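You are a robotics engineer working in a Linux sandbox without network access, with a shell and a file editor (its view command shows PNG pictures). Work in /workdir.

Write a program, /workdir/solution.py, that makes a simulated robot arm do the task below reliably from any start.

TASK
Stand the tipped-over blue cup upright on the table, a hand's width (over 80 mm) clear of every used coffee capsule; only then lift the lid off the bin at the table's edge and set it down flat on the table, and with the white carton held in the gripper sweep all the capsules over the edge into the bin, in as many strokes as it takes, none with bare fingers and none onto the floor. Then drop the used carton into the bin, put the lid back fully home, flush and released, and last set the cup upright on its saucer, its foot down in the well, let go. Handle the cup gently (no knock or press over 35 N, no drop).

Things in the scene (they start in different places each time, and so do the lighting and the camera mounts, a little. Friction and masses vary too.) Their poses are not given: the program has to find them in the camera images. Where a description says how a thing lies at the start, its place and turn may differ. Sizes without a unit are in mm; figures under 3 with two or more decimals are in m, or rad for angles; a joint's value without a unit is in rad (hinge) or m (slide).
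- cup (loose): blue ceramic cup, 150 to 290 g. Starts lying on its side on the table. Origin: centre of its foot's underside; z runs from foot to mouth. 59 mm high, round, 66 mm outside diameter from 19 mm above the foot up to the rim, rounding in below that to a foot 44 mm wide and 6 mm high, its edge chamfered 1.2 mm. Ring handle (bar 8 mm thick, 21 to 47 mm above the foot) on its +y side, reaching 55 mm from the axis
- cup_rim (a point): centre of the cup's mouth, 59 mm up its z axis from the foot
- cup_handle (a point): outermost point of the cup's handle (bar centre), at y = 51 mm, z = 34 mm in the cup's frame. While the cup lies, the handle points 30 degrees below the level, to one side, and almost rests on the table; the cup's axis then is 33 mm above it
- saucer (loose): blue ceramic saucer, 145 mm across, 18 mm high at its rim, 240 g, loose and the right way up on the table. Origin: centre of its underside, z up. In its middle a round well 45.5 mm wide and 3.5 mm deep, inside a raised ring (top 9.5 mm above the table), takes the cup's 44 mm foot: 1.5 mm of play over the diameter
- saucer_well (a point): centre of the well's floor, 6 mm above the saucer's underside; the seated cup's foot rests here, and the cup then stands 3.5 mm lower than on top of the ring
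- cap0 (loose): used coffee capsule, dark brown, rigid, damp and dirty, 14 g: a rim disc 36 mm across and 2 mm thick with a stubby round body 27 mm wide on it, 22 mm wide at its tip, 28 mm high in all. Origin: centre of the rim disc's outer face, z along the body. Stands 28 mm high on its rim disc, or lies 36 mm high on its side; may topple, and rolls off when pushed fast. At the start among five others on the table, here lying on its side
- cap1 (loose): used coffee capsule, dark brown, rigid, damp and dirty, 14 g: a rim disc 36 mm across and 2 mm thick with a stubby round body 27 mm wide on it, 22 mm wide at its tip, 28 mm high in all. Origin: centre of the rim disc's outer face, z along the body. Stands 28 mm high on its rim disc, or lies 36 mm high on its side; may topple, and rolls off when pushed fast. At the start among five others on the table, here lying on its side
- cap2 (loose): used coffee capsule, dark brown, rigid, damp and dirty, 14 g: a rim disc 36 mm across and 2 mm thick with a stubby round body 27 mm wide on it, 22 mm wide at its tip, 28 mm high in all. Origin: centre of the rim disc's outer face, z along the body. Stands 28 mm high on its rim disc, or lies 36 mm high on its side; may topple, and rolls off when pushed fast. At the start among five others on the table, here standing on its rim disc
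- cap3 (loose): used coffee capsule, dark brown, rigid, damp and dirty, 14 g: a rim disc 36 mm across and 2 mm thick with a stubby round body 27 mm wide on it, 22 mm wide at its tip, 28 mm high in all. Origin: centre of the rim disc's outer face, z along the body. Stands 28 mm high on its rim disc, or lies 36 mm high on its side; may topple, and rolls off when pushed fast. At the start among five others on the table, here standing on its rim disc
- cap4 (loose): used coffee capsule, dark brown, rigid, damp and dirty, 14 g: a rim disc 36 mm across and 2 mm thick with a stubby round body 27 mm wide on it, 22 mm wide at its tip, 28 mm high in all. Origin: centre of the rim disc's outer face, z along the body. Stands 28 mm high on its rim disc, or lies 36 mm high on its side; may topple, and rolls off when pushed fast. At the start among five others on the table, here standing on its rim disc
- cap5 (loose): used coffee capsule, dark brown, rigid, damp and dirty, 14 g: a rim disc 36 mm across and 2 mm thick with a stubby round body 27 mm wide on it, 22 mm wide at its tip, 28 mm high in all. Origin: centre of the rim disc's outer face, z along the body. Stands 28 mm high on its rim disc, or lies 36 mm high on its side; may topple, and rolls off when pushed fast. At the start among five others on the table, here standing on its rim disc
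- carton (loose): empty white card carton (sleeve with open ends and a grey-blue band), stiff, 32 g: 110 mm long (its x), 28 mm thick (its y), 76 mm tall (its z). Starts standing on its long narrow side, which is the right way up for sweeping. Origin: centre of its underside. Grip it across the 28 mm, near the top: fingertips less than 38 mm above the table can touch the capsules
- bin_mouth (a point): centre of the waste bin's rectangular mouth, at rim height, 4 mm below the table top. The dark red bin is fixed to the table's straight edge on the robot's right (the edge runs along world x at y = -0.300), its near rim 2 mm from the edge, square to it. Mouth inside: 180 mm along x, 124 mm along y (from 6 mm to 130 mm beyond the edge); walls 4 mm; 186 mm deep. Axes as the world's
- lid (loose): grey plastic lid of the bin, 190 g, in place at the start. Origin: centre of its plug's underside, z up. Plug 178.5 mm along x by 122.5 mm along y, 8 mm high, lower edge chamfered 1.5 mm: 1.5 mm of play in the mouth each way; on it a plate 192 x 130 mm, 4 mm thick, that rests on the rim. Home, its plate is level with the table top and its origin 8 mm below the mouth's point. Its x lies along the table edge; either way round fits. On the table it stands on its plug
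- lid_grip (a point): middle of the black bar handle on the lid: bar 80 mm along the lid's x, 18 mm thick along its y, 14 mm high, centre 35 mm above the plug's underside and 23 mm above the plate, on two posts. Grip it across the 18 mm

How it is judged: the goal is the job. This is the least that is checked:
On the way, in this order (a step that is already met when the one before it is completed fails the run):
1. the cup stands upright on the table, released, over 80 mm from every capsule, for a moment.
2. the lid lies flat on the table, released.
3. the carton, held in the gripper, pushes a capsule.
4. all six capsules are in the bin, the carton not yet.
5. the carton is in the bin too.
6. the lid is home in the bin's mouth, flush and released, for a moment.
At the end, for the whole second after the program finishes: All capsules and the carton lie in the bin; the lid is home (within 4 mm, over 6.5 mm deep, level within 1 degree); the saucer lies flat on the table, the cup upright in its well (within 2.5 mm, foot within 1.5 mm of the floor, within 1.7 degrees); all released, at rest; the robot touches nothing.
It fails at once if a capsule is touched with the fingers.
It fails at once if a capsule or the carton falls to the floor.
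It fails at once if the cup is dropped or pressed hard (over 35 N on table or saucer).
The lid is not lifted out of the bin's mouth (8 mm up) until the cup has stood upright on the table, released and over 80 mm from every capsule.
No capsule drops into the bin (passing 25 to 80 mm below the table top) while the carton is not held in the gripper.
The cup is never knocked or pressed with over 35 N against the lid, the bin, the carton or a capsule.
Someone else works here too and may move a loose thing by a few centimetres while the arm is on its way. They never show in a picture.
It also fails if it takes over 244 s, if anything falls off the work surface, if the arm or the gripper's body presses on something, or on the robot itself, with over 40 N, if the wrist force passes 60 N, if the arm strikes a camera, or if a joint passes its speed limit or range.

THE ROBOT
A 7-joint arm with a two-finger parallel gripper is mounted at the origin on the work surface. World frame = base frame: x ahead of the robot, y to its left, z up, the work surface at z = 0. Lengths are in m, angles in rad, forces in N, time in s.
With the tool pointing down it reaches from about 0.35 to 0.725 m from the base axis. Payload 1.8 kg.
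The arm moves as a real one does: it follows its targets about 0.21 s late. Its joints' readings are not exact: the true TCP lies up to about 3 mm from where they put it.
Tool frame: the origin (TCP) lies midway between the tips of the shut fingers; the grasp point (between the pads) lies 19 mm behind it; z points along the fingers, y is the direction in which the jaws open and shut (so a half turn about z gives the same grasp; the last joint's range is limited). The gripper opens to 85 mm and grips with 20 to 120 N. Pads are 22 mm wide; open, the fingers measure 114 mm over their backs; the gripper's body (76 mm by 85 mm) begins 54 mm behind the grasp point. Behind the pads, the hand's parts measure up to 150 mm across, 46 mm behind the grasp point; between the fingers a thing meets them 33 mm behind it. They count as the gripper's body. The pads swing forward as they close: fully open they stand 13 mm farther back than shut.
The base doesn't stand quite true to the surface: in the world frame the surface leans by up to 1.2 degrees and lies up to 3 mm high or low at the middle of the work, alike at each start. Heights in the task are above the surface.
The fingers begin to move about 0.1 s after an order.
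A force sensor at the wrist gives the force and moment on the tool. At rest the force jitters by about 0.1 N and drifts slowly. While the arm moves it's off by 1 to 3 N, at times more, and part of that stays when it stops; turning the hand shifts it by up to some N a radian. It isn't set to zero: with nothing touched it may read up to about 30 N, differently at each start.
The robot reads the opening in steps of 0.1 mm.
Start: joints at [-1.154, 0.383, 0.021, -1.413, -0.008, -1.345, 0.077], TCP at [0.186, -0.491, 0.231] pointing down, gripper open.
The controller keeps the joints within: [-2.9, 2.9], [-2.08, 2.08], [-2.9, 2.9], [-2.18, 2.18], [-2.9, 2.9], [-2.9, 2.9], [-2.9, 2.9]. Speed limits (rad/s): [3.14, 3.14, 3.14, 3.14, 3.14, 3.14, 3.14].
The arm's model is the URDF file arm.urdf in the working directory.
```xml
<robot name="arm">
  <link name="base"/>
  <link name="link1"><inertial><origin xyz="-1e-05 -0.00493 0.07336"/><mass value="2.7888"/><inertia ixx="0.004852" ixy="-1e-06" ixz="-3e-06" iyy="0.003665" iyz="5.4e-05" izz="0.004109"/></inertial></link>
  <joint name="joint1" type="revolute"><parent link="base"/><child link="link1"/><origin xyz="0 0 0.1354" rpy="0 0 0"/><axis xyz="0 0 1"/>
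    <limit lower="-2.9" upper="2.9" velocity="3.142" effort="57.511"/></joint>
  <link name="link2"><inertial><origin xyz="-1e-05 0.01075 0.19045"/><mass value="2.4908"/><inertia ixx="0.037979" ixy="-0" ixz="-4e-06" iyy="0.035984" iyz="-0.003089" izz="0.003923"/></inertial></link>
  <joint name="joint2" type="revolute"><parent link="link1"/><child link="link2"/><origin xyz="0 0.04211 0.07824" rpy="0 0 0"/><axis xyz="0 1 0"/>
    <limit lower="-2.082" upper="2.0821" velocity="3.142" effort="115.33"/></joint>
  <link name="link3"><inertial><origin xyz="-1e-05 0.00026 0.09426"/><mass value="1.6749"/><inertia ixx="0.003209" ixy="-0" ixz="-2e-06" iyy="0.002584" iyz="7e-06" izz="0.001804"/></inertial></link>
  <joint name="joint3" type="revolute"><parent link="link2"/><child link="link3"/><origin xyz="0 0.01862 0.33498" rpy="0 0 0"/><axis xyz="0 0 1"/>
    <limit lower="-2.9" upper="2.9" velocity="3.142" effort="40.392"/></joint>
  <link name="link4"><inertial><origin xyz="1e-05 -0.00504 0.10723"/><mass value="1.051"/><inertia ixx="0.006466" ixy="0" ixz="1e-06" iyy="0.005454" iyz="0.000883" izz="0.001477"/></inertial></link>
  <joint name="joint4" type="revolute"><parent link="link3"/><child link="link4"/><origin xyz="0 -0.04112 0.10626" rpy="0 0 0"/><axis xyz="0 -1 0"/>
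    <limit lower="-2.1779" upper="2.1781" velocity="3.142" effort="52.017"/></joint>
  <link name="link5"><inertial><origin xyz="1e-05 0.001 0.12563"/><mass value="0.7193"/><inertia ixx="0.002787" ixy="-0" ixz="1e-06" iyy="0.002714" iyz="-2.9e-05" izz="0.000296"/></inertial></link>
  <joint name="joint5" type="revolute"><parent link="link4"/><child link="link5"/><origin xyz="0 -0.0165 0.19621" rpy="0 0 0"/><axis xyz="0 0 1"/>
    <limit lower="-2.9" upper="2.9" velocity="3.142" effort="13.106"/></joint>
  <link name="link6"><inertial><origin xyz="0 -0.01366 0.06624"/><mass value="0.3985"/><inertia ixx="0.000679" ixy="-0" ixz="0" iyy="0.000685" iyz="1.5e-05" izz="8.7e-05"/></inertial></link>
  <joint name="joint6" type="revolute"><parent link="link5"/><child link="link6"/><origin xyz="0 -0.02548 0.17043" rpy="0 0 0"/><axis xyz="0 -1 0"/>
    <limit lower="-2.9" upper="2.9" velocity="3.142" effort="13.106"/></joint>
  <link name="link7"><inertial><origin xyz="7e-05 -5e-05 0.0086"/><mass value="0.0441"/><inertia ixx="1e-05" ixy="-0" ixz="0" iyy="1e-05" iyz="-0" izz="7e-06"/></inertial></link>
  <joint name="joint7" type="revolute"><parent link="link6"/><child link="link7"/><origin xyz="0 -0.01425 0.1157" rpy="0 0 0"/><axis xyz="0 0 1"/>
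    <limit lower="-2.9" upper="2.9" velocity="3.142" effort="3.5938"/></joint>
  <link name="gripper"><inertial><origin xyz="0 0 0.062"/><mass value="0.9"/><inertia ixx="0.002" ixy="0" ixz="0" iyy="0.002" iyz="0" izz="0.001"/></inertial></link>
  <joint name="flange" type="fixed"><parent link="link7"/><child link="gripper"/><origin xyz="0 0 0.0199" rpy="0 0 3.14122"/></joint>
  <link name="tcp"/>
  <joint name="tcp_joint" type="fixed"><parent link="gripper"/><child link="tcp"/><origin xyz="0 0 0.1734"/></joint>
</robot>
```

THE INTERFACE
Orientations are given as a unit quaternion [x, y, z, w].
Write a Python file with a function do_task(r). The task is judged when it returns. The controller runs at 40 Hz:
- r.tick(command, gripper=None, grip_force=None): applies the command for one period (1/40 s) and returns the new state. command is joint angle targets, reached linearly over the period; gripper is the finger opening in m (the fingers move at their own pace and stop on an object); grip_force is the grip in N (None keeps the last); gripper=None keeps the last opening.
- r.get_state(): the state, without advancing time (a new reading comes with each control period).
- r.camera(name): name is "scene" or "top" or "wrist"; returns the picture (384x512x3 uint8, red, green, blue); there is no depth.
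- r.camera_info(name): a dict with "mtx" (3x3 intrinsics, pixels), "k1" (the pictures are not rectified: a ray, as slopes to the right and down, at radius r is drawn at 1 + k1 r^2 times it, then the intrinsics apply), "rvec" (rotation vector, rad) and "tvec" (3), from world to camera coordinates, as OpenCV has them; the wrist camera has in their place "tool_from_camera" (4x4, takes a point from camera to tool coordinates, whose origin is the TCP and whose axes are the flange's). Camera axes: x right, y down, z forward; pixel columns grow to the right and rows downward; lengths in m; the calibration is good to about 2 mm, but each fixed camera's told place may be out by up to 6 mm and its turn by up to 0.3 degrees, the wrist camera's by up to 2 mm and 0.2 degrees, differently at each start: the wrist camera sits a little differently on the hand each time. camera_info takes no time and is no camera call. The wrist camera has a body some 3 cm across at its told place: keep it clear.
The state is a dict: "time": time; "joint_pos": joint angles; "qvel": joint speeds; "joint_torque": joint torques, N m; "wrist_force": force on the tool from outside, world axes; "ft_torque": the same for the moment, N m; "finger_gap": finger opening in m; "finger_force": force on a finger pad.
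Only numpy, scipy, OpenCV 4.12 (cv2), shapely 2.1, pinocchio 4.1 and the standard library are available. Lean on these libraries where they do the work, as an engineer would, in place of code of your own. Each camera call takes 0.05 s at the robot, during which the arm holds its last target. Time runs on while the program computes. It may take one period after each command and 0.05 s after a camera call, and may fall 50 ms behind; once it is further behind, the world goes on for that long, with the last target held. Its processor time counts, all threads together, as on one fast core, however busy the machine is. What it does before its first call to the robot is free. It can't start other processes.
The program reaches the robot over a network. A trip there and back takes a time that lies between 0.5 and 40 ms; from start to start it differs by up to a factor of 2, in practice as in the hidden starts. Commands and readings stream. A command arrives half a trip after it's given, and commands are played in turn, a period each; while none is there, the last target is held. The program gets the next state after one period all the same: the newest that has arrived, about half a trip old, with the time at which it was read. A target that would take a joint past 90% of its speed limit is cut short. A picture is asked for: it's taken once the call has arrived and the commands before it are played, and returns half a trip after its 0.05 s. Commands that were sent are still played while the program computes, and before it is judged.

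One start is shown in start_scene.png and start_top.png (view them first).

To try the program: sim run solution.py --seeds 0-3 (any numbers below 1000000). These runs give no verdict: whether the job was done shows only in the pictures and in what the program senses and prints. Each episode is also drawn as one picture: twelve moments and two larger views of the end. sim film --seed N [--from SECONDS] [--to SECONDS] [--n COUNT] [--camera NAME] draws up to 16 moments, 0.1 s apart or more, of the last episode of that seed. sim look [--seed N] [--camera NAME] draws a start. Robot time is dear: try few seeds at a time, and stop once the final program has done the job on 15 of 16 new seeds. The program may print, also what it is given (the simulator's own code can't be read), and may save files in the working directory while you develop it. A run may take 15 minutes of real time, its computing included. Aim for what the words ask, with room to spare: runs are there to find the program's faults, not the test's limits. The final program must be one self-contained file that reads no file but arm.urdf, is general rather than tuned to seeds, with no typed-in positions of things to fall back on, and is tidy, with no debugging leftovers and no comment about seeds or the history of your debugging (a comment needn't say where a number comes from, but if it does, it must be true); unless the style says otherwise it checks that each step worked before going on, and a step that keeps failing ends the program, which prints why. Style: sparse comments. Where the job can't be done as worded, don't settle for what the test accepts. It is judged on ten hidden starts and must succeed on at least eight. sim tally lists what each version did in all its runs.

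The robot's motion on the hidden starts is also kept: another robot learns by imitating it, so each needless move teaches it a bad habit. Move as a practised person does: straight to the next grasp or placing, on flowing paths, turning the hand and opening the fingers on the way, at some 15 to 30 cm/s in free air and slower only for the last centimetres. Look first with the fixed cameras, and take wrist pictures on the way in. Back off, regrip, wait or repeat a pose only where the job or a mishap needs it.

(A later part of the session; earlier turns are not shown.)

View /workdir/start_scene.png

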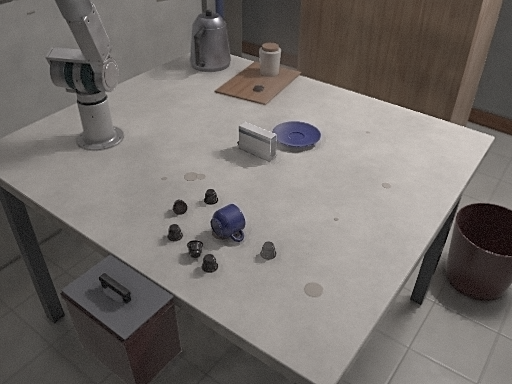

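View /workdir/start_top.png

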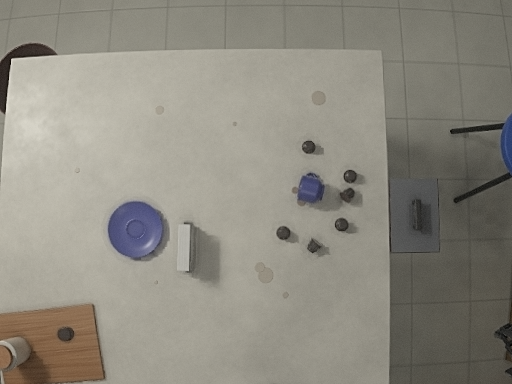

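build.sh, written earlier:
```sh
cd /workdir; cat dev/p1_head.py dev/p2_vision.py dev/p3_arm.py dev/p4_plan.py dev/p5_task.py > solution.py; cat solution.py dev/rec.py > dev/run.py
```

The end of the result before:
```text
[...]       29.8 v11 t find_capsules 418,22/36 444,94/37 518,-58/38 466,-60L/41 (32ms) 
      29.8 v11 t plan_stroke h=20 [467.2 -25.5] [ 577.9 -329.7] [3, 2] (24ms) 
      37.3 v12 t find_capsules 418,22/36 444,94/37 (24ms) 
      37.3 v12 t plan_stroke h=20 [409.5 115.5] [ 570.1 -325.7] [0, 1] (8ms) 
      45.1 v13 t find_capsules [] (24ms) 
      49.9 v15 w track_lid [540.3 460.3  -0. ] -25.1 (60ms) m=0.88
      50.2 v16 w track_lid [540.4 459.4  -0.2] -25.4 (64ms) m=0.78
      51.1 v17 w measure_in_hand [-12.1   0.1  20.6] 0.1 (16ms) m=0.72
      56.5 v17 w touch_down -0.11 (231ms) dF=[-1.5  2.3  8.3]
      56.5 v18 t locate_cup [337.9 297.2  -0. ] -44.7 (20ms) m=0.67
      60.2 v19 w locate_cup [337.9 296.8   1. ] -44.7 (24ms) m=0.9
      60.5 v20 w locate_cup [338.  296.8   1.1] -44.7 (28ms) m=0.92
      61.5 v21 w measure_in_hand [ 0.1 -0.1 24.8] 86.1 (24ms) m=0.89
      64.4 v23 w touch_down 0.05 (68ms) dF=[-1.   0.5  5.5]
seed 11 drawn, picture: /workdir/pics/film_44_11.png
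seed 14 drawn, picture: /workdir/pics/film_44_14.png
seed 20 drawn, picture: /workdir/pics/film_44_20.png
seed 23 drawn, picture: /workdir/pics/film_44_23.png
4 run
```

```bash
cd /workdir; sim film --seed 14 --from 41.6 --to 43.8 --n 12 --camera wrist; sim film --seed 14 --from 33.0 --to 33.0 --n 1 --camera scene; sim film --seed 11 --from 26.2 --to 27.3 --n 4 --camera scene; ls -t pics | head -3; python3 -c "
import cv2,glob,os
for f in sorted(glob.glob('pics/part*'),key=os.path.getmtime)[-3:]:print(f,cv2.imread(f).shape)"; sim tally
```

```text
picture: /workdir/pics/part_2_14.png
picture: /workdir/pics/part_3_14.png
picture: /workdir/pics/part_4_11.png
part_4_11.png
part_3_14.png
part_2_14.png
pics/part_2_14.png (675, 1200, 3)
pics/part_3_14.png (450, 1200, 3)
pics/part_4_11.png (900, 1200, 3)
version 1, dev/dump.py: 30 runs, on seeds 0-29; peak wrist force 0 N, highest fall 0 mm
version 2, dev/ident.py: 1 runs, on seeds 0; peak wrist force 12 N, highest fall 0 mm
version 3, dev/run.py: 1 runs, on seeds 0; peak wrist force 12 N, highest fall 133 mm
version 4, dev/run.py: 4 runs, on seeds 1-4; peak wrist force 14 N, highest fall 168 mm
version 5, dev/run.py: 4 runs, on seeds 2,5-6,22; peak wrist force 13 N, highest fall 172 mm
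version 6, dev/run.py: 4 runs, on seeds 11,14,20,23; peak wrist force 14 N, highest fall 182 mm
The program as it stands hasn't run.
```

View /workdir/pics/part_2_14.png

View /workdir/pics/part_4_11.png

```bash
cd /workdir; python3 dev/show.py data/run_336.539.pkl 0,13,16 1.18; cp dev/z.png dev/z2.png; python3 dev/show.py data/run_350.353.pkl 16,17,18 1.18; python3 - <<'E'
import cv2,numpy as np,pickle
cv2.imwrite("dev/z.png",np.vstack([cv2.imread("dev/z2.png"),cv2.imread("dev/z.png")]))
R=pickle.load(open("data/run_335.654.pkl","rb"));V=np.array([t[1]["qvel"] for t in R["ticks"]]);i=np.abs(V).max(1).argmax();print(R["ticks"][i][1]["time"],V[i].round(2),R["ticks"][i][1]["joint_pos"].round(2))
E
```

View /workdir/dev/z.png

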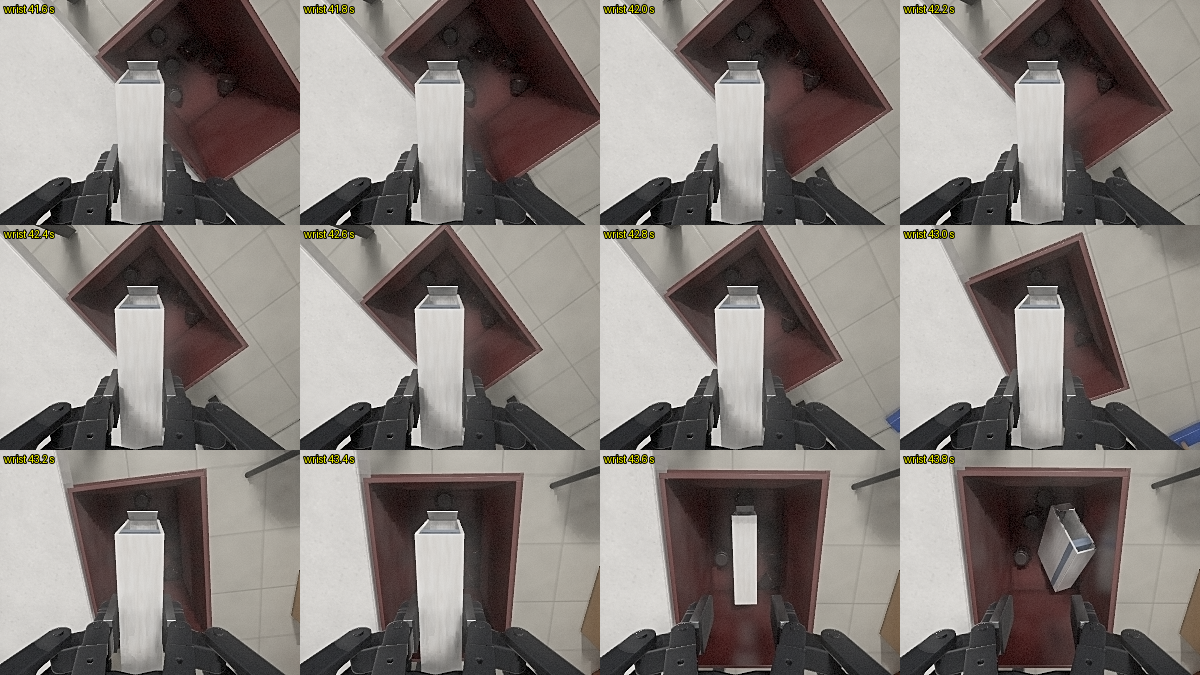

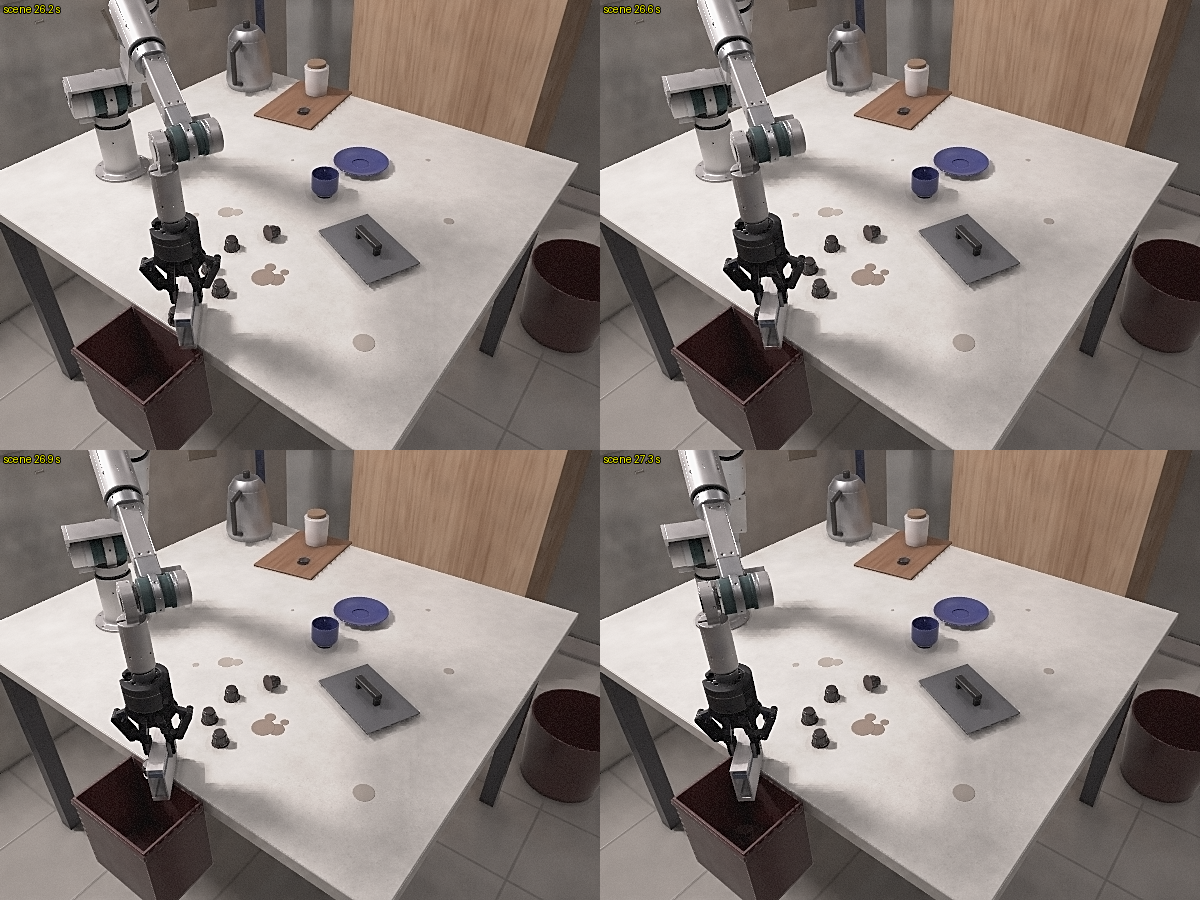

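```text
8.95 [ 0.18 -0.01 -0.84  0.81  0.67 -1.29 -2.56] [-1.23  0.62  1.31 -1.93 -0.07 -0.58  1.79]
```

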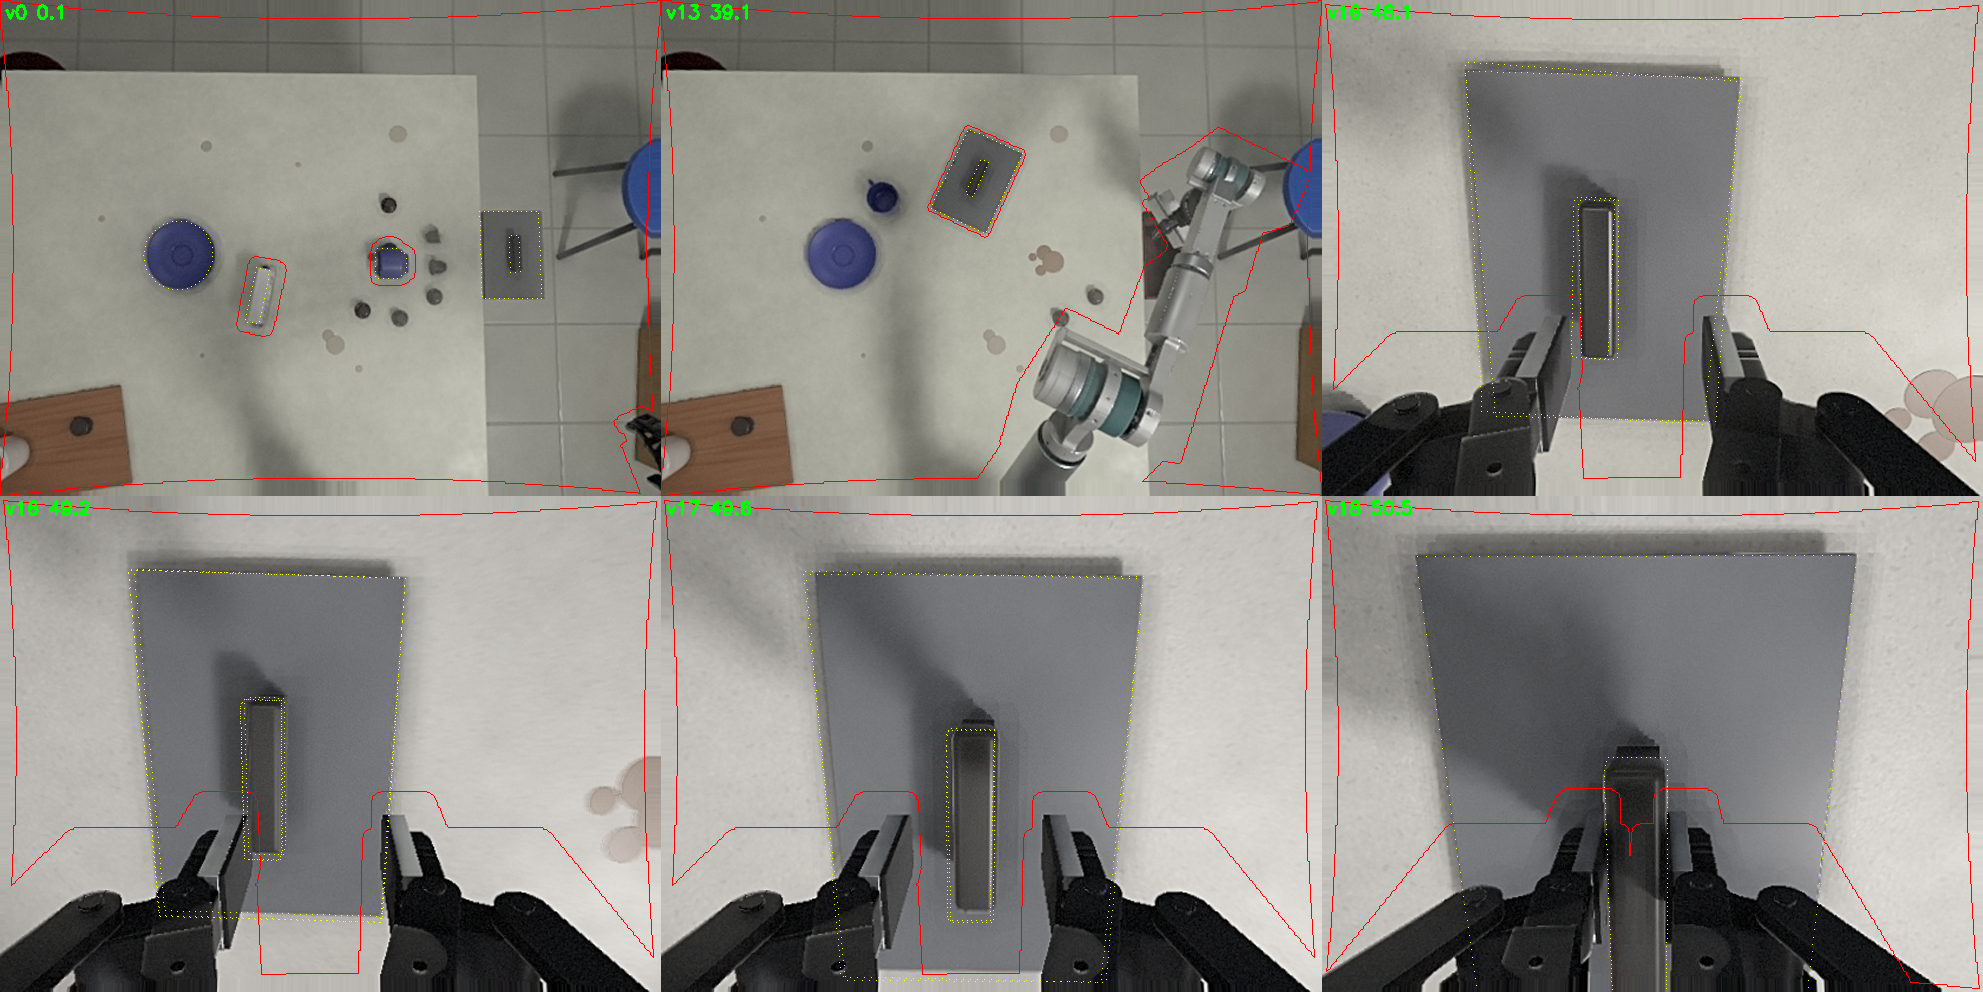

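```bash
cd /workdir; python3 - <<'E'
import sys;sys.path.insert(0,"dev")
from ed import *
sub("dev/p3_arm.py",("infinite near a joint limit or a straight elbow.","infinite near a joint limit or a singularity."),
("if np.any(np.abs(q) > JOINT_LIMITS - 0.02) or abs(q[3]) < 0.6:","if np.any(np.abs(q) > JOINT_LIMITS - 0.02) or abs(q[2]) > 0.3 or min(abs(q[3]), abs(q[5])) < 0.6:"))
sub("dev/p2_vision.py",("darkest > 0.66","darkest > 0.72"))
f="dev/p5_task.py"
sub(f,("self.lightest_capsule = self.capsules[-1].shade + 0.1","self.lightest_capsule = max(self.capsules[-1].shade + 0.08, 0.55)"),
("            top.cover(apply(pose, points), 2)\n","            top.cover(apply(pose, points), 2)\n        top.cover(apply(self.cup, CUP_BODY), 20)  # with its shadow\n"),
("zone.distance(shapely.Point(c.place)) < 0.07]","zone.distance(shapely.Point(c.place)) < 0.06]"),
("def set_down(self, name, lead, goal, width, opening):","def set_down(self, name, lead, goal, margin, width, opening):"),
("touch_down(lead, goal, 0.005, 3.5)","touch_down(lead, goal, margin, 3.5)"),("abs(height) > 0.005","abs(height) > margin"),
('''        self.set_down("cup", self.carry_over(goal, 0.05, 0.15, ("carton", "capsules")), goal, 2 * CUP_R, FULLY_OPEN)''','''        lead = self.carry_over(goal, 0.05, 0.15, ("carton", "capsules"))
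        self.set_down("cup", lead, goal, 0.007, 2 * CUP_R, FULLY_OPEN)'''),
("*lead], goal, BAR_W,","*lead], goal, 0.004, BAR_W,"),
("""                    travel = arm.kinematics.travel([start, at_height(goal, 0.15), goal], arm.q)
""","""                    route = [start, at_height(goal, 0.15), goal, at_height(lid_grasp(self.lid), 0.12)]
                    travel = arm.kinematics.travel(route, arm.q)
"""),("if cost < 4.5:","if np.isfinite(cost):"))
s=open("dev/offline.py").read()
s=s.replace("""a.plan(Way(at_height(goal,.15)),Way(goal))
    while a.path:a.advance()""","""a.plan(Way(at_height(goal,.15),FAST,.045),Way(goal),Way(at_height(goal,.15),FAST,.05),Way(at_height(lid_grasp(j.lid),.12)));Q=[]
    while a.path:a.advance();Q.append(a.q)
    Q=np.array(Q);print("q3max",np.degrees(np.abs(Q[:,2]).max()).round(),"min6",np.degrees(np.abs(Q[:,5]).min()).round(),"v%",round(np.abs(np.diff(Q,axis=0)).max()*40/3.14*100),end=" ")""")
open("dev/offline.py","w").write(s)
E
sh dev/build.sh; python3 dev/offline.py | sed 's/\[\[.*\]\]//' | cut -c1-125
```

```text
Traceback (most recent call last):
  File "/workdir/dev/offline.py", line 14, in <module>
    t=time.time();cup,goal=j.plan_standing();t=time.time()-t
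                           ~~~~~~~~~~~~~~~^^
  File "<string>", line 1084, in plan_standing
Failure: there is no free place to stand the cup
```

```bash
cd /workdir; cat dev/p3_arm.py; cat dev/offline.py; cat dev/dbg.py
```

```bash
cd /workdir; cat dev/p5_task.py
```

```bash
cd /workdir; cat dev/p1_head.py dev/p4_plan.py
```

```bash
cd /workdir; cat dev/p2_vision.py; cat dev/rec.py
```

```text
# ---------------------------------------------------------------- arm

FAST, APPROACH, CLOSE_IN, TOUCH = 0.27, 0.18, 0.08, 0.014
SWEEP_STANDING, SWEEP_LYING = 0.10, 0.065
TURN_RATE = 1.4
JOINT_LIMITS = np.array([2.9, 2.08, 2.9, 2.18, 2.9, 2.9, 2.9]) - 0.02
FULLY_OPEN = 0.085
LINKS = {2: box((-0.055, 0.055), (-0.05, 0.07), (0, 0.34)), 3: box((-0.05, 0.05), (-0.09, 0.08), (0, 0.16)),
         4: box((-0.045, 0.045), (-0.06, 0.03), (-0.04, 0.2)), 5: box((-0.035, 0.035), (-0.06, 0.03), (0, 0.2)),
         6: box((-0.04, 0.04), (-0.07, 0.07), (-0.04, 0.12))}

# A pose to pass, the speed on the way there, and how far before and after it the corner is rounded.
Way = namedtuple("Way", "pose speed blend", defaults=(FAST, 0.0))


class Kinematics:
    def __init__(self):
        self.model = pin.buildModelFromUrdf("arm.urdf")
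        self.data = self.model.createData()
        self.tcp = self.model.getFrameId("tcp")

    def forward(self, q):
        pin.framesForwardKinematics(self.model, self.data, q)
        return TABLE_FROM_BASE @ self.data.oMf[self.tcp].homogeneous

    def link_corners(self, q):
        pin.forwardKinematics(self.model, self.data, q)
        return [apply(TABLE_FROM_BASE @ self.data.oMi[link].homogeneous, corners) for link, corners in LINKS.items()]

    def inverse(self, pose, q, iterations=2):
        """Joint angles near q for a pose; the spare freedom draws the elbow upright and joints off their limits."""
        for _ in range(iterations):
            error = pin.log6(inv(self.forward(q)) @ pose).vector
            jacobian = pin.computeFrameJacobian(self.model, self.data, q, self.tcp, pin.LOCAL)
            drift = 0.3 * (np.clip(q, 0.12 - JOINT_LIMITS, JOINT_LIMITS - 0.12) - q)
            drift[2] -= 0.06 * q[2]
            wanted = np.linalg.solve(jacobian @ jacobian.T + 1e-5 * np.eye(6), error - jacobian @ drift)
            q = np.clip(q + drift + jacobian.T @ wanted, -JOINT_LIMITS, JOINT_LIMITS)
        return q

    def travel(self, poses, q):
        """Joint travel needed to pass through poses from q; infinite near a joint limit or a singularity."""
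        total = np.zeros(7)
        for start, end in zip(poses, poses[1:]):
            for share in np.linspace(0, 1, 7)[1:]:
                previous, q = q, self.inverse(between(start, end, share), q)
                total += np.abs(q - previous)
                if np.any(np.abs(q) > JOINT_LIMITS - 0.02) or abs(q[2]) > 0.3 or min(abs(q[3]), abs(q[5])) < 0.6:
                    return np.inf
            if distance(self.forward(q), end) > 0.005:
                return np.inf
        return np.linalg.norm(total)


class Arm:
    """Leads a target pose along rounded paths, smooths the joint commands, and reads the sensors."""
    SMOOTHING = np.hanning(16)[1:-1] / np.hanning(16).sum()

    def __init__(self, robot):
        self.robot, self.kinematics = robot, Kinematics()
        self.state = robot.get_state()
        self.q = np.array(self.state["joint_pos"])
        self.target = self.kinematics.forward(self.q)
        self.recent = deque([self.q] * len(self.SMOOTHING), maxlen=len(self.SMOOTHING))
        self.forces = deque([self.state["wrist_force"]], maxlen=8)
        self.path = deque()
        self.opening, self.grip_force = FULLY_OPEN, 30.0
        self.lenses, self.mounts = {}, {}
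        for name in ("top", "scene", "wrist"):
            info = robot.camera_info(name)
            self.lenses[name] = Lens(info)
            if name == "wrist":
                self.mounts[name] = np.array(info["tool_from_camera"])
            else:
                self.mounts[name] = TABLE_FROM_BASE @ inv(shift(*info["tvec"]) @ turn(*info["rvec"]))

    @property
    def pose(self):
        return self.kinematics.forward(np.array(self.state["joint_pos"]))

    def plan(self, *ways):
        self.path.clear()
        previous = self.target
        for way, following in zip(ways, (*ways[1:], None)):
            if following is None or not way.blend:
                self.path.append(way)
            else:
                entry = between(way.pose, previous, min(1.0, way.blend / (distance(way.pose, previous) + 1e-6)))
                leave = between(way.pose, following.pose,
                                min(0.5 if following.blend else 0.8,
                                    way.blend / (distance(way.pose, following.pose) + 1e-6)))
                for u in np.linspace(0, 1, 8):
                    pose = between(between(entry, way.pose, u), between(way.pose, leave, u), u)
                    self.path.append(Way(pose, way.speed + u * (following.speed - way.speed)))
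            previous = self.path[-1].pose

    def remaining(self):
        points = [self.target[:3, 3]] + [way.pose[:3, 3] for way in self.path]
        return np.linalg.norm(np.diff(points, axis=0), axis=1).sum()

    def advance(self):
        left = DT
        while self.path and left > 0:
            pose, speed, _ = self.path[0]
            needed = max(distance(self.target, pose) / speed, angle_between(self.target, pose) / TURN_RATE)
            self.target = self.path.popleft().pose if needed <= left else between(self.target, pose, left / needed)
            left -= needed
        self.q = self.kinematics.inverse(self.target, self.q)
        self.recent.append(self.q)

    def step(self):
        self.advance()
        self.state = self.robot.tick(self.SMOOTHING @ np.array(self.recent), self.opening, self.grip_force)
        self.forces.append(self.state["wrist_force"])
        if np.linalg.norm(self.forces[-1] - self.forces[0]) > 22:
            self.halt()
            raise Failure("the hand ran into something")

    def run(self, until=lambda: False):
        while self.path and not until():
            self.step()

    def arrive(self, tolerance=0.002):
        """Finish the path and let the arm catch up with its target."""
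        self.run()
        for _ in range(60):
            if distance(self.pose, self.target) < tolerance:
                return
            self.step()
        raise Failure("the arm does not reach its target")

    def halt(self, pose=None):
        self.path.clear()
        self.target = self.pose if pose is None else pose
        self.q = self.kinematics.inverse(self.target, self.q, 4)
        self.recent.extend([self.q] * len(self.recent))

    def touch_down(self, lead, goal, margin, force):
        """Follow the lead, then sink onto a goal, feeling for contact from `margin` above it.

        Returns the height over the goal at which the load came to rest.
        """
        self.plan(*lead, Way(raised(goal, margin + 0.012), APPROACH), Way(raised(goal, margin + 0.003), 0.04),
                  Way(raised(goal, -0.009), TOUCH))
        self.run(lambda: len(self.path) == 1 and self.pose[2, 3] < goal[2, 3] + margin)
        unloaded = np.mean(list(self.forces)[-4:], axis=0)

        def touching():
            return (self.forces[-1][2] + self.forces[-2][2]) / 2 - unloaded[2] > force

        self.run(touching)
        if not touching():
            raise Failure("nothing is there to set the load on")
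        height = self.pose[2, 3] - goal[2, 3]
        self.halt(raised(goal, height - 0.0002))
        return height

    def start_grip(self, force):
        self.opening, self.grip_force = 0.0, force
        self.step()

    def finish_grip(self, width):
        """Wait for the fingers to stop; tell whether they hold something of this width."""
        gaps = deque(maxlen=4)
        for _ in range(80):
            self.step()
            gaps.append(self.state["finger_gap"])
            if len(gaps) == 4 and np.ptp(gaps) < 0.0003 and (self.state["finger_force"] > 8 or gaps[-1] < 0.003):
                break
        return self.holds(width)

    def holds(self, width):
        return abs(self.state["finger_gap"] - width) < 0.004

    def start_release(self, opening):
        self.opening = opening
        self.step()

    def finish_release(self, width):
        for _ in range(60):
            if self.state["finger_gap"] > width + 0.008:
                return
            self.step()
        raise Failure("the fingers do not open")

    def look(self, name, masked=True):
        """Take a picture, by default with the arm itself masked out."""
        before = self.state
        picture = self.robot.camera(name)
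        self.state = after = self.robot.get_state()
        share = 1 - 0.05 / max(after["time"] - before["time"], 0.05)
        q = (1 - share) * np.array(before["joint_pos"]) + share * np.array(after["joint_pos"])
        tool = self.kinematics.forward(q)
        view = self.lenses[name].view(picture, tool @ self.mounts[name] if name == "wrist" else self.mounts[name], tool)
        if not masked:
            return view
        half = before["finger_gap"] / 2
        tip = -0.013 * (2 * half / FULLY_OPEN) ** 2.5
        for side in (-1, 1):
            pad = box((-0.012, 0.012), side * np.array([half, half + 0.014]), (tip - 0.04, tip))
            links = box((-0.02, 0.02), side * np.array([half - 0.006, half + 0.034]), (-0.085, tip - 0.038))
            for part in (pad, links):
                view.cover(apply(tool, part), 7 if name == "wrist" else 1)
        if name != "wrist":
            view.cover(apply(tool, box((-0.04, 0.095), (-0.043, 0.043), (-0.18, -0.07))), 1)
            for corners in self.kinematics.link_corners(q):
                view.cover(corners, 1)
        return view


import pickle,time,sys,glob
exec(open("solution.py").read())
np.set_printoptions(linewidth=200,precision=0,suppress=True)
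class Fake:
    def __init__(s,d):s.d=d
    def get_state(s):return s.d["state"]
    def camera(s,n):return s.d[n][0]
    def camera_info(s,n):return s.d[n+"_info"]
for k in range(len(glob.glob("data/start*.pkl"))):
    j=Job(Fake(pickle.load(open(f"data/start{k}.pkl","rb"))));a=j.arm
    ar=j.obstacles("carton","clutter");g=lying_grasp(j.cup,ar)
    a.plan(Way(g))
    while a.path:a.advance()
    t=time.time();cup,goal=j.plan_standing();t=time.time()-t
    q0=a.q;a.plan(Way(at_height(goal,.15),FAST,.045),Way(goal),Way(at_height(goal,.15),FAST,.05),Way(at_height(lid_grasp(j.lid),.12)));Q=[]
    while a.path:a.advance();Q.append(a.q)
    Q=np.array(Q);print("q3max",np.degrees(np.abs(Q[:,2]).max()).round(),"min6",np.degrees(np.abs(Q[:,5]).min()).round(),"v%",round(np.abs(np.diff(Q,axis=0)).max()*40/3.14*100),end=" ")
    j.cup=cup
    j.lid=choose_lid_spot(j.home,j.sweep_zone(),j.obstacles("cup","saucer","carton","clutter"))
    print(k,"lean",round(np.degrees(np.arccos(-g[2,2]))),"clr",round(hand_clearance(g,ar)*1e3),"cup",j.cup[:3,3]*1e3,"q",np.degrees(q0)[4:],round(t*1e3),"ms lid",j.lid[:2,3]*1e3,round(np.degrees(yaw_of(j.lid))),[np.round(g.bounds,2).tolist() for g in j.clutter.geoms if g.bounds[1]<.6],round(j.capsules[-1].shade*100),end='')
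    c=j.capsules;o=[]
    while len(c):
        t=time.time();s=plan_stroke(c,j.home[0,3],j.obstacles("cup","saucer","lid","clutter"));o.append((round(np.degrees(s.heading)),''.join('L' if c[i].lying else 's' for i in s.moved)));c=[x for i,x in enumerate(c) if i not in s.moved]
        if abs(s.heading)>1:break
    print("    ",o)
src=open("dev/offline.py").read().split("for k in")[0];exec(src)
for k in (9,):
  j=Job(Fake(pickle.load(open(f"data/start{k}.pkl","rb"))));a=j.arm
  ar=j.obstacles("carton","clutter");g=lying_grasp(j.cup,ar);a.plan(Way(g))
  while a.path:a.advance()
  np.set_printoptions(precision=2);print(j.cup,np.degrees(a.q))
  ih=inv(g)@j.cup;tic=inv(ih)
  z=j.sweep_zone();fx=j.obstacles("saucer","carton","clutter");ls=choose_lid_spot(j.home,z,fx);print(k,"lid",ls[:2,3],"carton",j.carton[:2,3],"saucer",j.saucer[:2,3])
  sp=cup_spots(j.cup,j.saucer,j.obstacles("capsules")[0],z,fx+[Obstacle(footprint(ls,LID_PLATE),.01)])
  un=np.arctan2(g[1,1],g[0,1])-np.arctan2(tic[1,1],tic[0,1])
  for s in sp[:1]:
    o=[]
    for y in range(-150,181,30):
      goal=flat(*s,0,un+np.radians(y))@tic;o.append(f"{y}:{hand_clearance(goal,fx)*1e3:.0f}/{a.kinematics.travel([g,at_height(goal,.15),goal],a.q):.1f}")
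    print(s,*o)
```

```text
# ---------------------------------------------------------------- the job

ATTEMPTS = 3
MAX_STROKES = 14
CARTON_GRIP_Z, LID_GRIP_Z, CUP_GRIP_Z = 0.052, 0.020, 0.024
CARTON_OPENING, LID_OPENING = 0.052, 0.042
SWEEP_GAP = 0.004


def top_grasp(thing, height):
    """Straight down on a thing, jaws across its x axis, with the camera on the side away from the base."""
    return hand_down(*thing[:2, 3], height, nearest_turn(yaw_of(thing), bearing(thing) / 2))


def lid_grasp(lid):
    """A little off the bar's middle, so that the camera has one end of the plate in view."""
    return top_grasp(lid, LID_GRIP_Z + level_of(lid)) @ shift(x=0.012)


def standing_grasp(cup):
    """Straight down on the cup, with the hand turned as little as its handle allows."""
    square = nearest_turn(yaw_of(cup) + np.pi / 2, bearing(cup))
    return hand_down(*cup[:2, 3], CUP_GRIP_Z, np.clip(bearing(cup), square - 0.6, square + 0.6))


def held_carton(tool):
    return tool @ turn(x=np.pi) @ shift(z=-CARTON_GRIP_Z)


def measure_in_hand(view, thing, parts, yaw_sigma):
    """A thing's pose in the tool frame, from close up. Its height is known better than the camera can tell."""
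    expected = inv(view.tool) @ thing
    seen = inv(view.tool) @ fit_outline(view, parts, thing, 0.002, yaw_sigma)[0]
    seen[2, 3] = expected[2, 3]
    return seen if distance(seen, expected) < 0.006 else expected


def require(thing, name):
    if thing is None:
        raise Failure(f"the {name} cannot be found")
    return thing


class Job:
    def __init__(self, robot):
        self.arm = arm = Arm(robot)
        top, scene = arm.look("top"), arm.look("scene")
        error = edge_error(top)
        arm.mounts["top"] = shift(y=-error) @ arm.mounts["top"]
        top.projection = top.projection @ shift(y=error)
        shapes = [lying_cup(0, 0, yaw, side) for yaw in np.radians(range(0, 360, 15)) for side in (1, -1)]
        self.cup = require(locate_cup([top, scene], shapes), "cup")
        self.saucer = require(locate_saucer(top), "saucer")
        self.carton = require(find_carton(top), "carton")
        self.home = self.lid = require(find_lid_on_bin(top), "lid")
        for part in (CUP_BODY, CUP_HANDLE):
            top.cover(apply(self.cup, part), 5)
        top.cover(apply(self.carton, block(CARTON_L + 0.02, CARTON_W + 0.02, 0, CARTON_H)))
        self.capsules = find_capsules(top, self.cup[:2, 3], 0.25)[:CAPSULE_COUNT]
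        if len(self.capsules) < CAPSULE_COUNT:
            raise Failure(f"only {len(self.capsules)} capsules can be seen")
        self.lightest_capsule = max(self.capsules[-1].shade + 0.08, 0.55)
        known = shapely.union_all([o.shape for o in self.obstacles("cup", "saucer", "carton", "capsules")])
        self.clutter = shapely.GeometryCollection([c for c in find_clutter(top) if c.distance(known) > 0.005])

    # -------- what is where

    def obstacles(self, *names):
        makers = {
            "cup": lambda: Obstacle(footprint(self.cup, np.vstack([CUP_BODY[::4], CUP_HANDLE])), 2 * CUP_R),
            "saucer": lambda: Obstacle(footprint(self.saucer, SAUCER_RIM[::5]), SAUCER_H),
            "carton": lambda: Obstacle(footprint(self.carton, CARTON_TOP), CARTON_H),
            "lid": lambda: Obstacle(footprint(self.lid, LID_PLATE), BAR_Z + BAR_H / 2),
            "capsules": lambda: Obstacle(shapely.MultiPoint([c.place for c in self.capsules]).buffer(CAPSULE_R, 2),
                                         2 * CAPSULE_R),
            "clutter": lambda: Obstacle(self.clutter, 0.2)}
        return [o for o in (makers[name]() for name in names) if not o.shape.is_empty]

    def sweep_zone(self):
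        mouth = [(self.home[0, 3] + side * MOUTH_L / 4, EDGE_Y) for side in (-1, 1)]
        return shapely.MultiPoint([c.place for c in self.capsules] + mouth).convex_hull.buffer(0.088, 3)

    def update(self, view, **trackers):
        """Look for things near where they were; one that does not show keeps its pose."""
        for name, tracker in trackers.items():
            seen = tracker(view, getattr(self, name))
            if seen is not None:
                setattr(self, name, seen)

    def update_capsules(self, top, expected):
        """Look for the capsules; those expected where the arm hides the table are taken to be still there."""
        for pose, points in ((self.carton, CARTON_BODY), (self.lid, LID_PLATE), (self.lid, LID_BAR)):
            top.cover(apply(pose, points), 2)
        top.cover(apply(self.cup, CUP_BODY), 20)  # with its shadow
        zone = self.sweep_zone()
        found = [c for c in find_capsules(top, np.array([self.home[0, 3] + 0.03, EDGE_Y + 0.25]), 0.29)
                 if c.shade < self.lightest_capsule and zone.distance(shapely.Point(c.place)) < 0.06]
        hidden = [c for c in expected if not top.shows(apply(shift(*c.place), CAPSULE_RING))]
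        self.capsules = hidden + [c for c in found[:CAPSULE_COUNT]
                                  if all(np.linalg.norm(c.place - h.place) > 0.025 for h in hidden)]

    # -------- moves

    def rise(self, level=0.13):
        """The first way of a move with an empty hand: up and out of whatever it was at."""
        target = self.arm.target
        return [] if target[2, 3] > level - 0.02 else [Way(at_height(target, level), APPROACH, 0.06)]

    def carry_over(self, goal, hang, radius, names):
        """Ways up and across to above a goal, for a load that hangs below the TCP and reaches out by a radius."""
        start = self.arm.target
        line = shapely.LineString([start[:2, 3], goal[:2, 3]])
        tallest = max([o.height for o in self.obstacles(*names) if o.shape.distance(line) < radius + 0.03] + [0.03])
        level = tallest + hang + 0.035
        return [Way(at_height(start, level), APPROACH, 0.045), Way(at_height(goal, level), FAST, 0.045)]

    def reach(self, name, tracker, grasp_for, opening, clear, lead, direction):
        """Go to grasp a thing, correcting from wrist pictures on the way in.

        `clear` is how far before the grasp the fingers are still clear of the thing.
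        """
        arm = self.arm

        def grasp():
            return grasp_for(getattr(self, name))

        def ways():
            return [Way(shift(*direction * (clear + 0.075)) @ grasp(), FAST, 0.06),
                    Way(shift(*direction * clear) @ grasp(), APPROACH), Way(grasp(), CLOSE_IN)]

        start = arm.pose
        arm.plan(*lead, *ways())
        arm.run(lambda: len(arm.path) == 1 or distance(arm.pose, start) > 0.07)
        arm.opening = opening
        arm.run(lambda: len(arm.path) == 1)
        for attempt in range(2 * ATTEMPTS):
            before, seen = grasp(), tracker(arm.look("wrist"), getattr(self, name))
            if seen is not None:
                setattr(self, name, seen)
            if attempt and seen is None:
                arm.plan(ways()[0])
                arm.arrive(0.01)
            elif attempt and distance(before, grasp()) < 0.006 and angle_between(before, grasp()) < 0.2:
                arm.plan(ways()[2])
                arm.arrive(0.005)
                return
            else:
                arm.plan(*ways()[1:])
                arm.run(lambda: len(arm.path) == 1 and distance(arm.pose, grasp()) < clear + 0.02)
        raise Failure(f"the wrist camera cannot fix the {name}")

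    def pick(self, name, tracker, grasp_for, width, opening, force, clear, lead, direction=UP, meanwhile=None):
        """Reach for a thing and grip it. Returns what `meanwhile` worked out while the fingers shut."""
        arm = self.arm
        for _ in range(ATTEMPTS):
            self.reach(name, tracker, grasp_for, opening, clear, lead, direction)
            arm.start_grip(force)
            result = meanwhile and meanwhile()
            if arm.finish_grip(width):
                return result
            arm.start_release(opening)
            arm.finish_release(width)
            lead = []
        raise Failure(f"the {name} cannot be gripped")

    def set_down(self, name, lead, goal, margin, width, opening):
        """Set what the hand holds on the table and let go of it."""
        height = self.arm.touch_down(lead, goal, margin, 3.5)
        if not self.arm.holds(width) or abs(height) > margin:
            raise Failure(f"the {name} did not come down squarely on the table")
        self.arm.start_release(opening)
        self.arm.finish_release(width)

    # -------- steps

    def plan_standing(self):
        """Where, and turned how, to stand the cup so that the arm gets there easily and the hand has room."""
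        arm, zone = self.arm, self.sweep_zone()
        start = arm.target
        tool_in_cup = inv(at_height(self.cup, CUP_R)) @ start
        fixed, capsules = self.obstacles("saucer", "carton", "clutter"), self.obstacles("capsules")
        lid_spot = Obstacle(footprint(choose_lid_spot(self.home, zone, fixed), LID_PLATE), PLATE_Z)
        unturned = np.arctan2(start[1, 1], start[0, 1]) - np.arctan2(tool_in_cup[1, 1], tool_in_cup[0, 1])
        for spot in cup_spots(self.cup, self.saucer, capsules[0], zone, fixed + [lid_spot])[:40]:
            options = []
            for change in np.radians(range(-75, 151, 25)):
                cup = flat(*spot, 0, unturned + change)
                goal = cup @ tool_in_cup
                if min(hand_clearance(goal @ shift(z=-back), fixed + capsules) for back in (0, 0.04)) > 0.02:
                    route = [start, at_height(goal, 0.15), goal, at_height(lid_grasp(self.lid), 0.12)]
                    travel = arm.kinematics.travel(route, arm.q)
                    options.append((travel + 0.3 * abs(change), cup, goal))
            cost, *poses = min(options, key=lambda o: o[0], default=[np.inf])
            if np.isfinite(cost):
                return poses
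        raise Failure("there is no free place to stand the cup")

    def stand_cup(self):
        around = self.obstacles("carton", "clutter")
        direction = UP - 0.5 * lying_grasp(self.cup, around)[:3, 2]
        standing, goal = self.pick("cup", track_lying_cup, lambda cup: lying_grasp(cup, around), 2 * CUP_R, FULLY_OPEN,
                                   26, 0.045, [], direction / np.linalg.norm(direction), self.plan_standing)
        lead = self.carry_over(goal, 0.05, 0.15, ("carton", "capsules"))
        self.set_down("cup", lead, goal, 0.007, 2 * CUP_R, FULLY_OPEN)
        self.cup = standing

    def survey_from_bin(self):
        """With the hand at the lid: note its home, align the top camera, check on the cup, find the lid a place."""
        arm = self.arm
        wrist = arm.look("wrist")
        self.lid = levelled(wrist.tool @ measure_in_hand(wrist, self.lid, LID_PARTS, 0.2), LID_HOME_Z)
        arm.mounts["top"] = shift(*self.lid[:2, 3] - self.home[:2, 3]) @ arm.mounts["top"]
        self.home = self.lid
        top = arm.look("top")
        self.cup = require(track_standing_cup(top, self.cup), "standing cup")
        self.update(top, carton=track_carton, saucer=track_saucer)
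        self.update_capsules(top, self.capsules)
        cup, capsules = self.obstacles("cup", "capsules")
        if cup.shape.distance(capsules.shape) < CUP_CLEARANCE:
            raise Failure("the cup is not clear of the capsules")
        return choose_lid_spot(self.home, self.sweep_zone(), self.obstacles("cup", "saucer", "carton", "clutter"))

    def open_bin(self):
        arm = self.arm
        away = raised(arm.target @ shift(z=-0.055), 0.025)
        lead = [Way(away, APPROACH, 0.025), Way(at_height(away, 0.15), FAST, 0.06)]
        spot = self.pick("lid", track_lid, lid_grasp, BAR_W, LID_OPENING, 50, 0.032, lead,
                         meanwhile=self.survey_from_bin)
        goal = lid_grasp(spot)
        lead = self.carry_over(goal, LID_GRIP_Z, 0.115, ("cup", "carton", "capsules"))
        self.set_down("lid", [Way(raised(arm.target, 0.012), 0.06), *lead], goal, 0.004, BAR_W, CARTON_OPENING)
        self.lid = spot

    def make_stroke(self, stroke):
        """Set the carton down behind the capsules, push, and end above the bin, out of the top camera's way."""
        arm = self.arm
        forward = np.array([np.sin(stroke.heading), -np.cos(stroke.heading)])

        def hand(face):
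            return hand_down(*face - forward * CARTON_W / 2, CARTON_GRIP_Z + SWEEP_GAP, nearest_turn(stroke.heading, 0))

        start, end = hand(stroke.start), hand(stroke.end)
        speed = SWEEP_LYING if any(self.capsules[i].lying for i in stroke.moved) else SWEEP_STANDING
        lead = self.carry_over(start, CARTON_GRIP_Z - 0.01, 0.06, ("cup", "lid", "capsules"))
        lifted = raised(end, 0.05)
        aside = lifted.copy()
        aside[1, 3] = min(aside[1, 3], EDGE_Y - 0.035 - 0.03 * abs(forward[0]))
        arm.plan(*lead, Way(raised(start, 0.02), APPROACH), Way(start, CLOSE_IN),
                 Way(hand(stroke.start + 0.008 * forward), speed / 2), Way(end, speed),
                 Way(lifted, APPROACH, 0.02), Way(aside, APPROACH))
        arm.arrive(0.02)
        if not arm.holds(CARTON_W):
            raise Failure("the carton slipped out of the fingers")

    def sweep(self):
        arm = self.arm
        self.pick("carton", track_carton, lambda carton: top_grasp(carton, CARTON_GRIP_Z), CARTON_W, CARTON_OPENING, 30,
                  0.034, self.rise(0.14), meanwhile=lambda: self.update_capsules(arm.look("top"), self.capsules))
        for _ in range(MAX_STROKES):
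            stroke = plan_stroke(self.capsules, self.home[0, 3], self.obstacles("cup", "saucer", "lid", "clutter"))
            self.make_stroke(stroke)
            top = arm.look("top")
            self.carton = held_carton(top.tool)
            self.update(top, lid=track_lid)
            self.update_capsules(top, [c for i, c in enumerate(self.capsules) if i not in stroke.moved])
            if not self.capsules:
                return
        raise Failure("capsules remain on the table")

    def drop_carton(self):
        arm = self.arm
        over = hand_down(*self.home[:2, 3], CARTON_GRIP_Z + 0.015, 0.0)
        arm.plan(Way(over, APPROACH, 0.01), Way(at_height(over, 0.03), APPROACH))
        arm.arrive(0.025)
        arm.start_release(LID_OPENING)
        arm.finish_release(CARTON_W)
        for _ in range(2 * ATTEMPTS):
            view = arm.look("wrist")
            if fit_outline(view, CARTON_PARTS, held_carton(view.tool), spans=(6, 3))[1] < 0.6:
                return
        raise Failure("the carton does not drop into the bin")

    def close_bin(self):
        arm = self.arm
        self.pick("lid", track_lid, lid_grasp, BAR_W, LID_OPENING, 50, 0.032, self.rise())
        hand = hand_down(0, 0, 0, 0)
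        held = hand @ measure_in_hand(arm.look("wrist"), at_height(self.lid, 0), LID_PARTS, 0.2)
        home = flat(*self.home[:3, 3], nearest_turn(yaw_of(self.home), yaw_of(held)))
        goal = home @ inv(levelled(held, held[2, 3])) @ hand
        lead = self.carry_over(goal, LID_GRIP_Z, 0.115, ("cup",))
        for miss in [(0, 0), (0.002, 0), (-0.002, 0), (0, 0.002), (0, -0.002), (0.004, 0), (-0.004, 0)]:
            if arm.touch_down(lead, shift(*miss) @ goal, 0.011, 10.0) < 0.0012:
                break
            lead = []
        else:
            raise Failure("the lid does not go home")
        self.lid = self.home
        arm.start_release(FULLY_OPEN)
        self.update(arm.look("top"), cup=track_standing_cup, saucer=track_saucer)
        arm.finish_release(BAR_W)

    def seat_cup(self):
        arm = self.arm
        self.pick("cup", track_standing_cup, standing_grasp, 2 * CUP_R, FULLY_OPEN, 26, 0.04, self.rise())
        in_hand = measure_in_hand(arm.look("wrist", masked=False), at_height(self.cup, 0), CUP_PARTS, 1e-4)
        yaw = yaw_of(arm.target)
        hand = hand_down(0, 0, 0, np.clip(bearing(self.saucer), yaw - 0.3, yaw + 0.3))

        def goal(height=0.0):
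            return shift(*np.r_[self.saucer[:2, 3], WELL_Z + height] - (hand @ in_hand)[:3, 3]) @ hand

        def saucer_confirmed():
            view, before = arm.look("wrist"), self.saucer
            for part in (CUP_BODY, CUP_HANDLE):
                view.cover(apply(view.tool @ in_hand, part), 8)
            self.update(view, saucer=track_saucer)
            return self.saucer is not before and distance(self.saucer, before) < 0.004

        arm.plan(Way(raised(arm.target, 0.08), APPROACH, 0.05), Way(goal(0.075), FAST, 0.04),
                 Way(goal(0.022), CLOSE_IN))
        arm.run(lambda: arm.remaining() < 0.04)
        saucer_confirmed()
        for miss in [(0, 0), (0, 0), (0.002, 0), (0, 0.002), (-0.002, 0), (0, -0.002)]:
            for _ in range(ATTEMPTS):
                arm.plan(Way(goal(0.022), CLOSE_IN))
                arm.run()
                if saucer_confirmed():
                    break
            else:
                raise Failure("the wrist camera cannot fix the saucer")
            if arm.touch_down([], shift(*miss) @ goal(), RING_Z - WELL_Z + 0.003, 4.0) < 0.0013:
                break
        else:
            raise Failure("the cup's foot does not go into the well")
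        arm.start_release(FULLY_OPEN)
        arm.finish_release(2 * CUP_R)
        arm.plan(Way(raised(arm.target, 0.07), APPROACH))
        arm.arrive()


def do_task(r):
    try:
        job = Job(r)
        job.stand_cup()
        job.open_bin()
        job.sweep()
        job.drop_carton()
        job.close_bin()
        job.seat_cup()
    except Failure as failure:
        print(f"Stopped: {failure}.")
```

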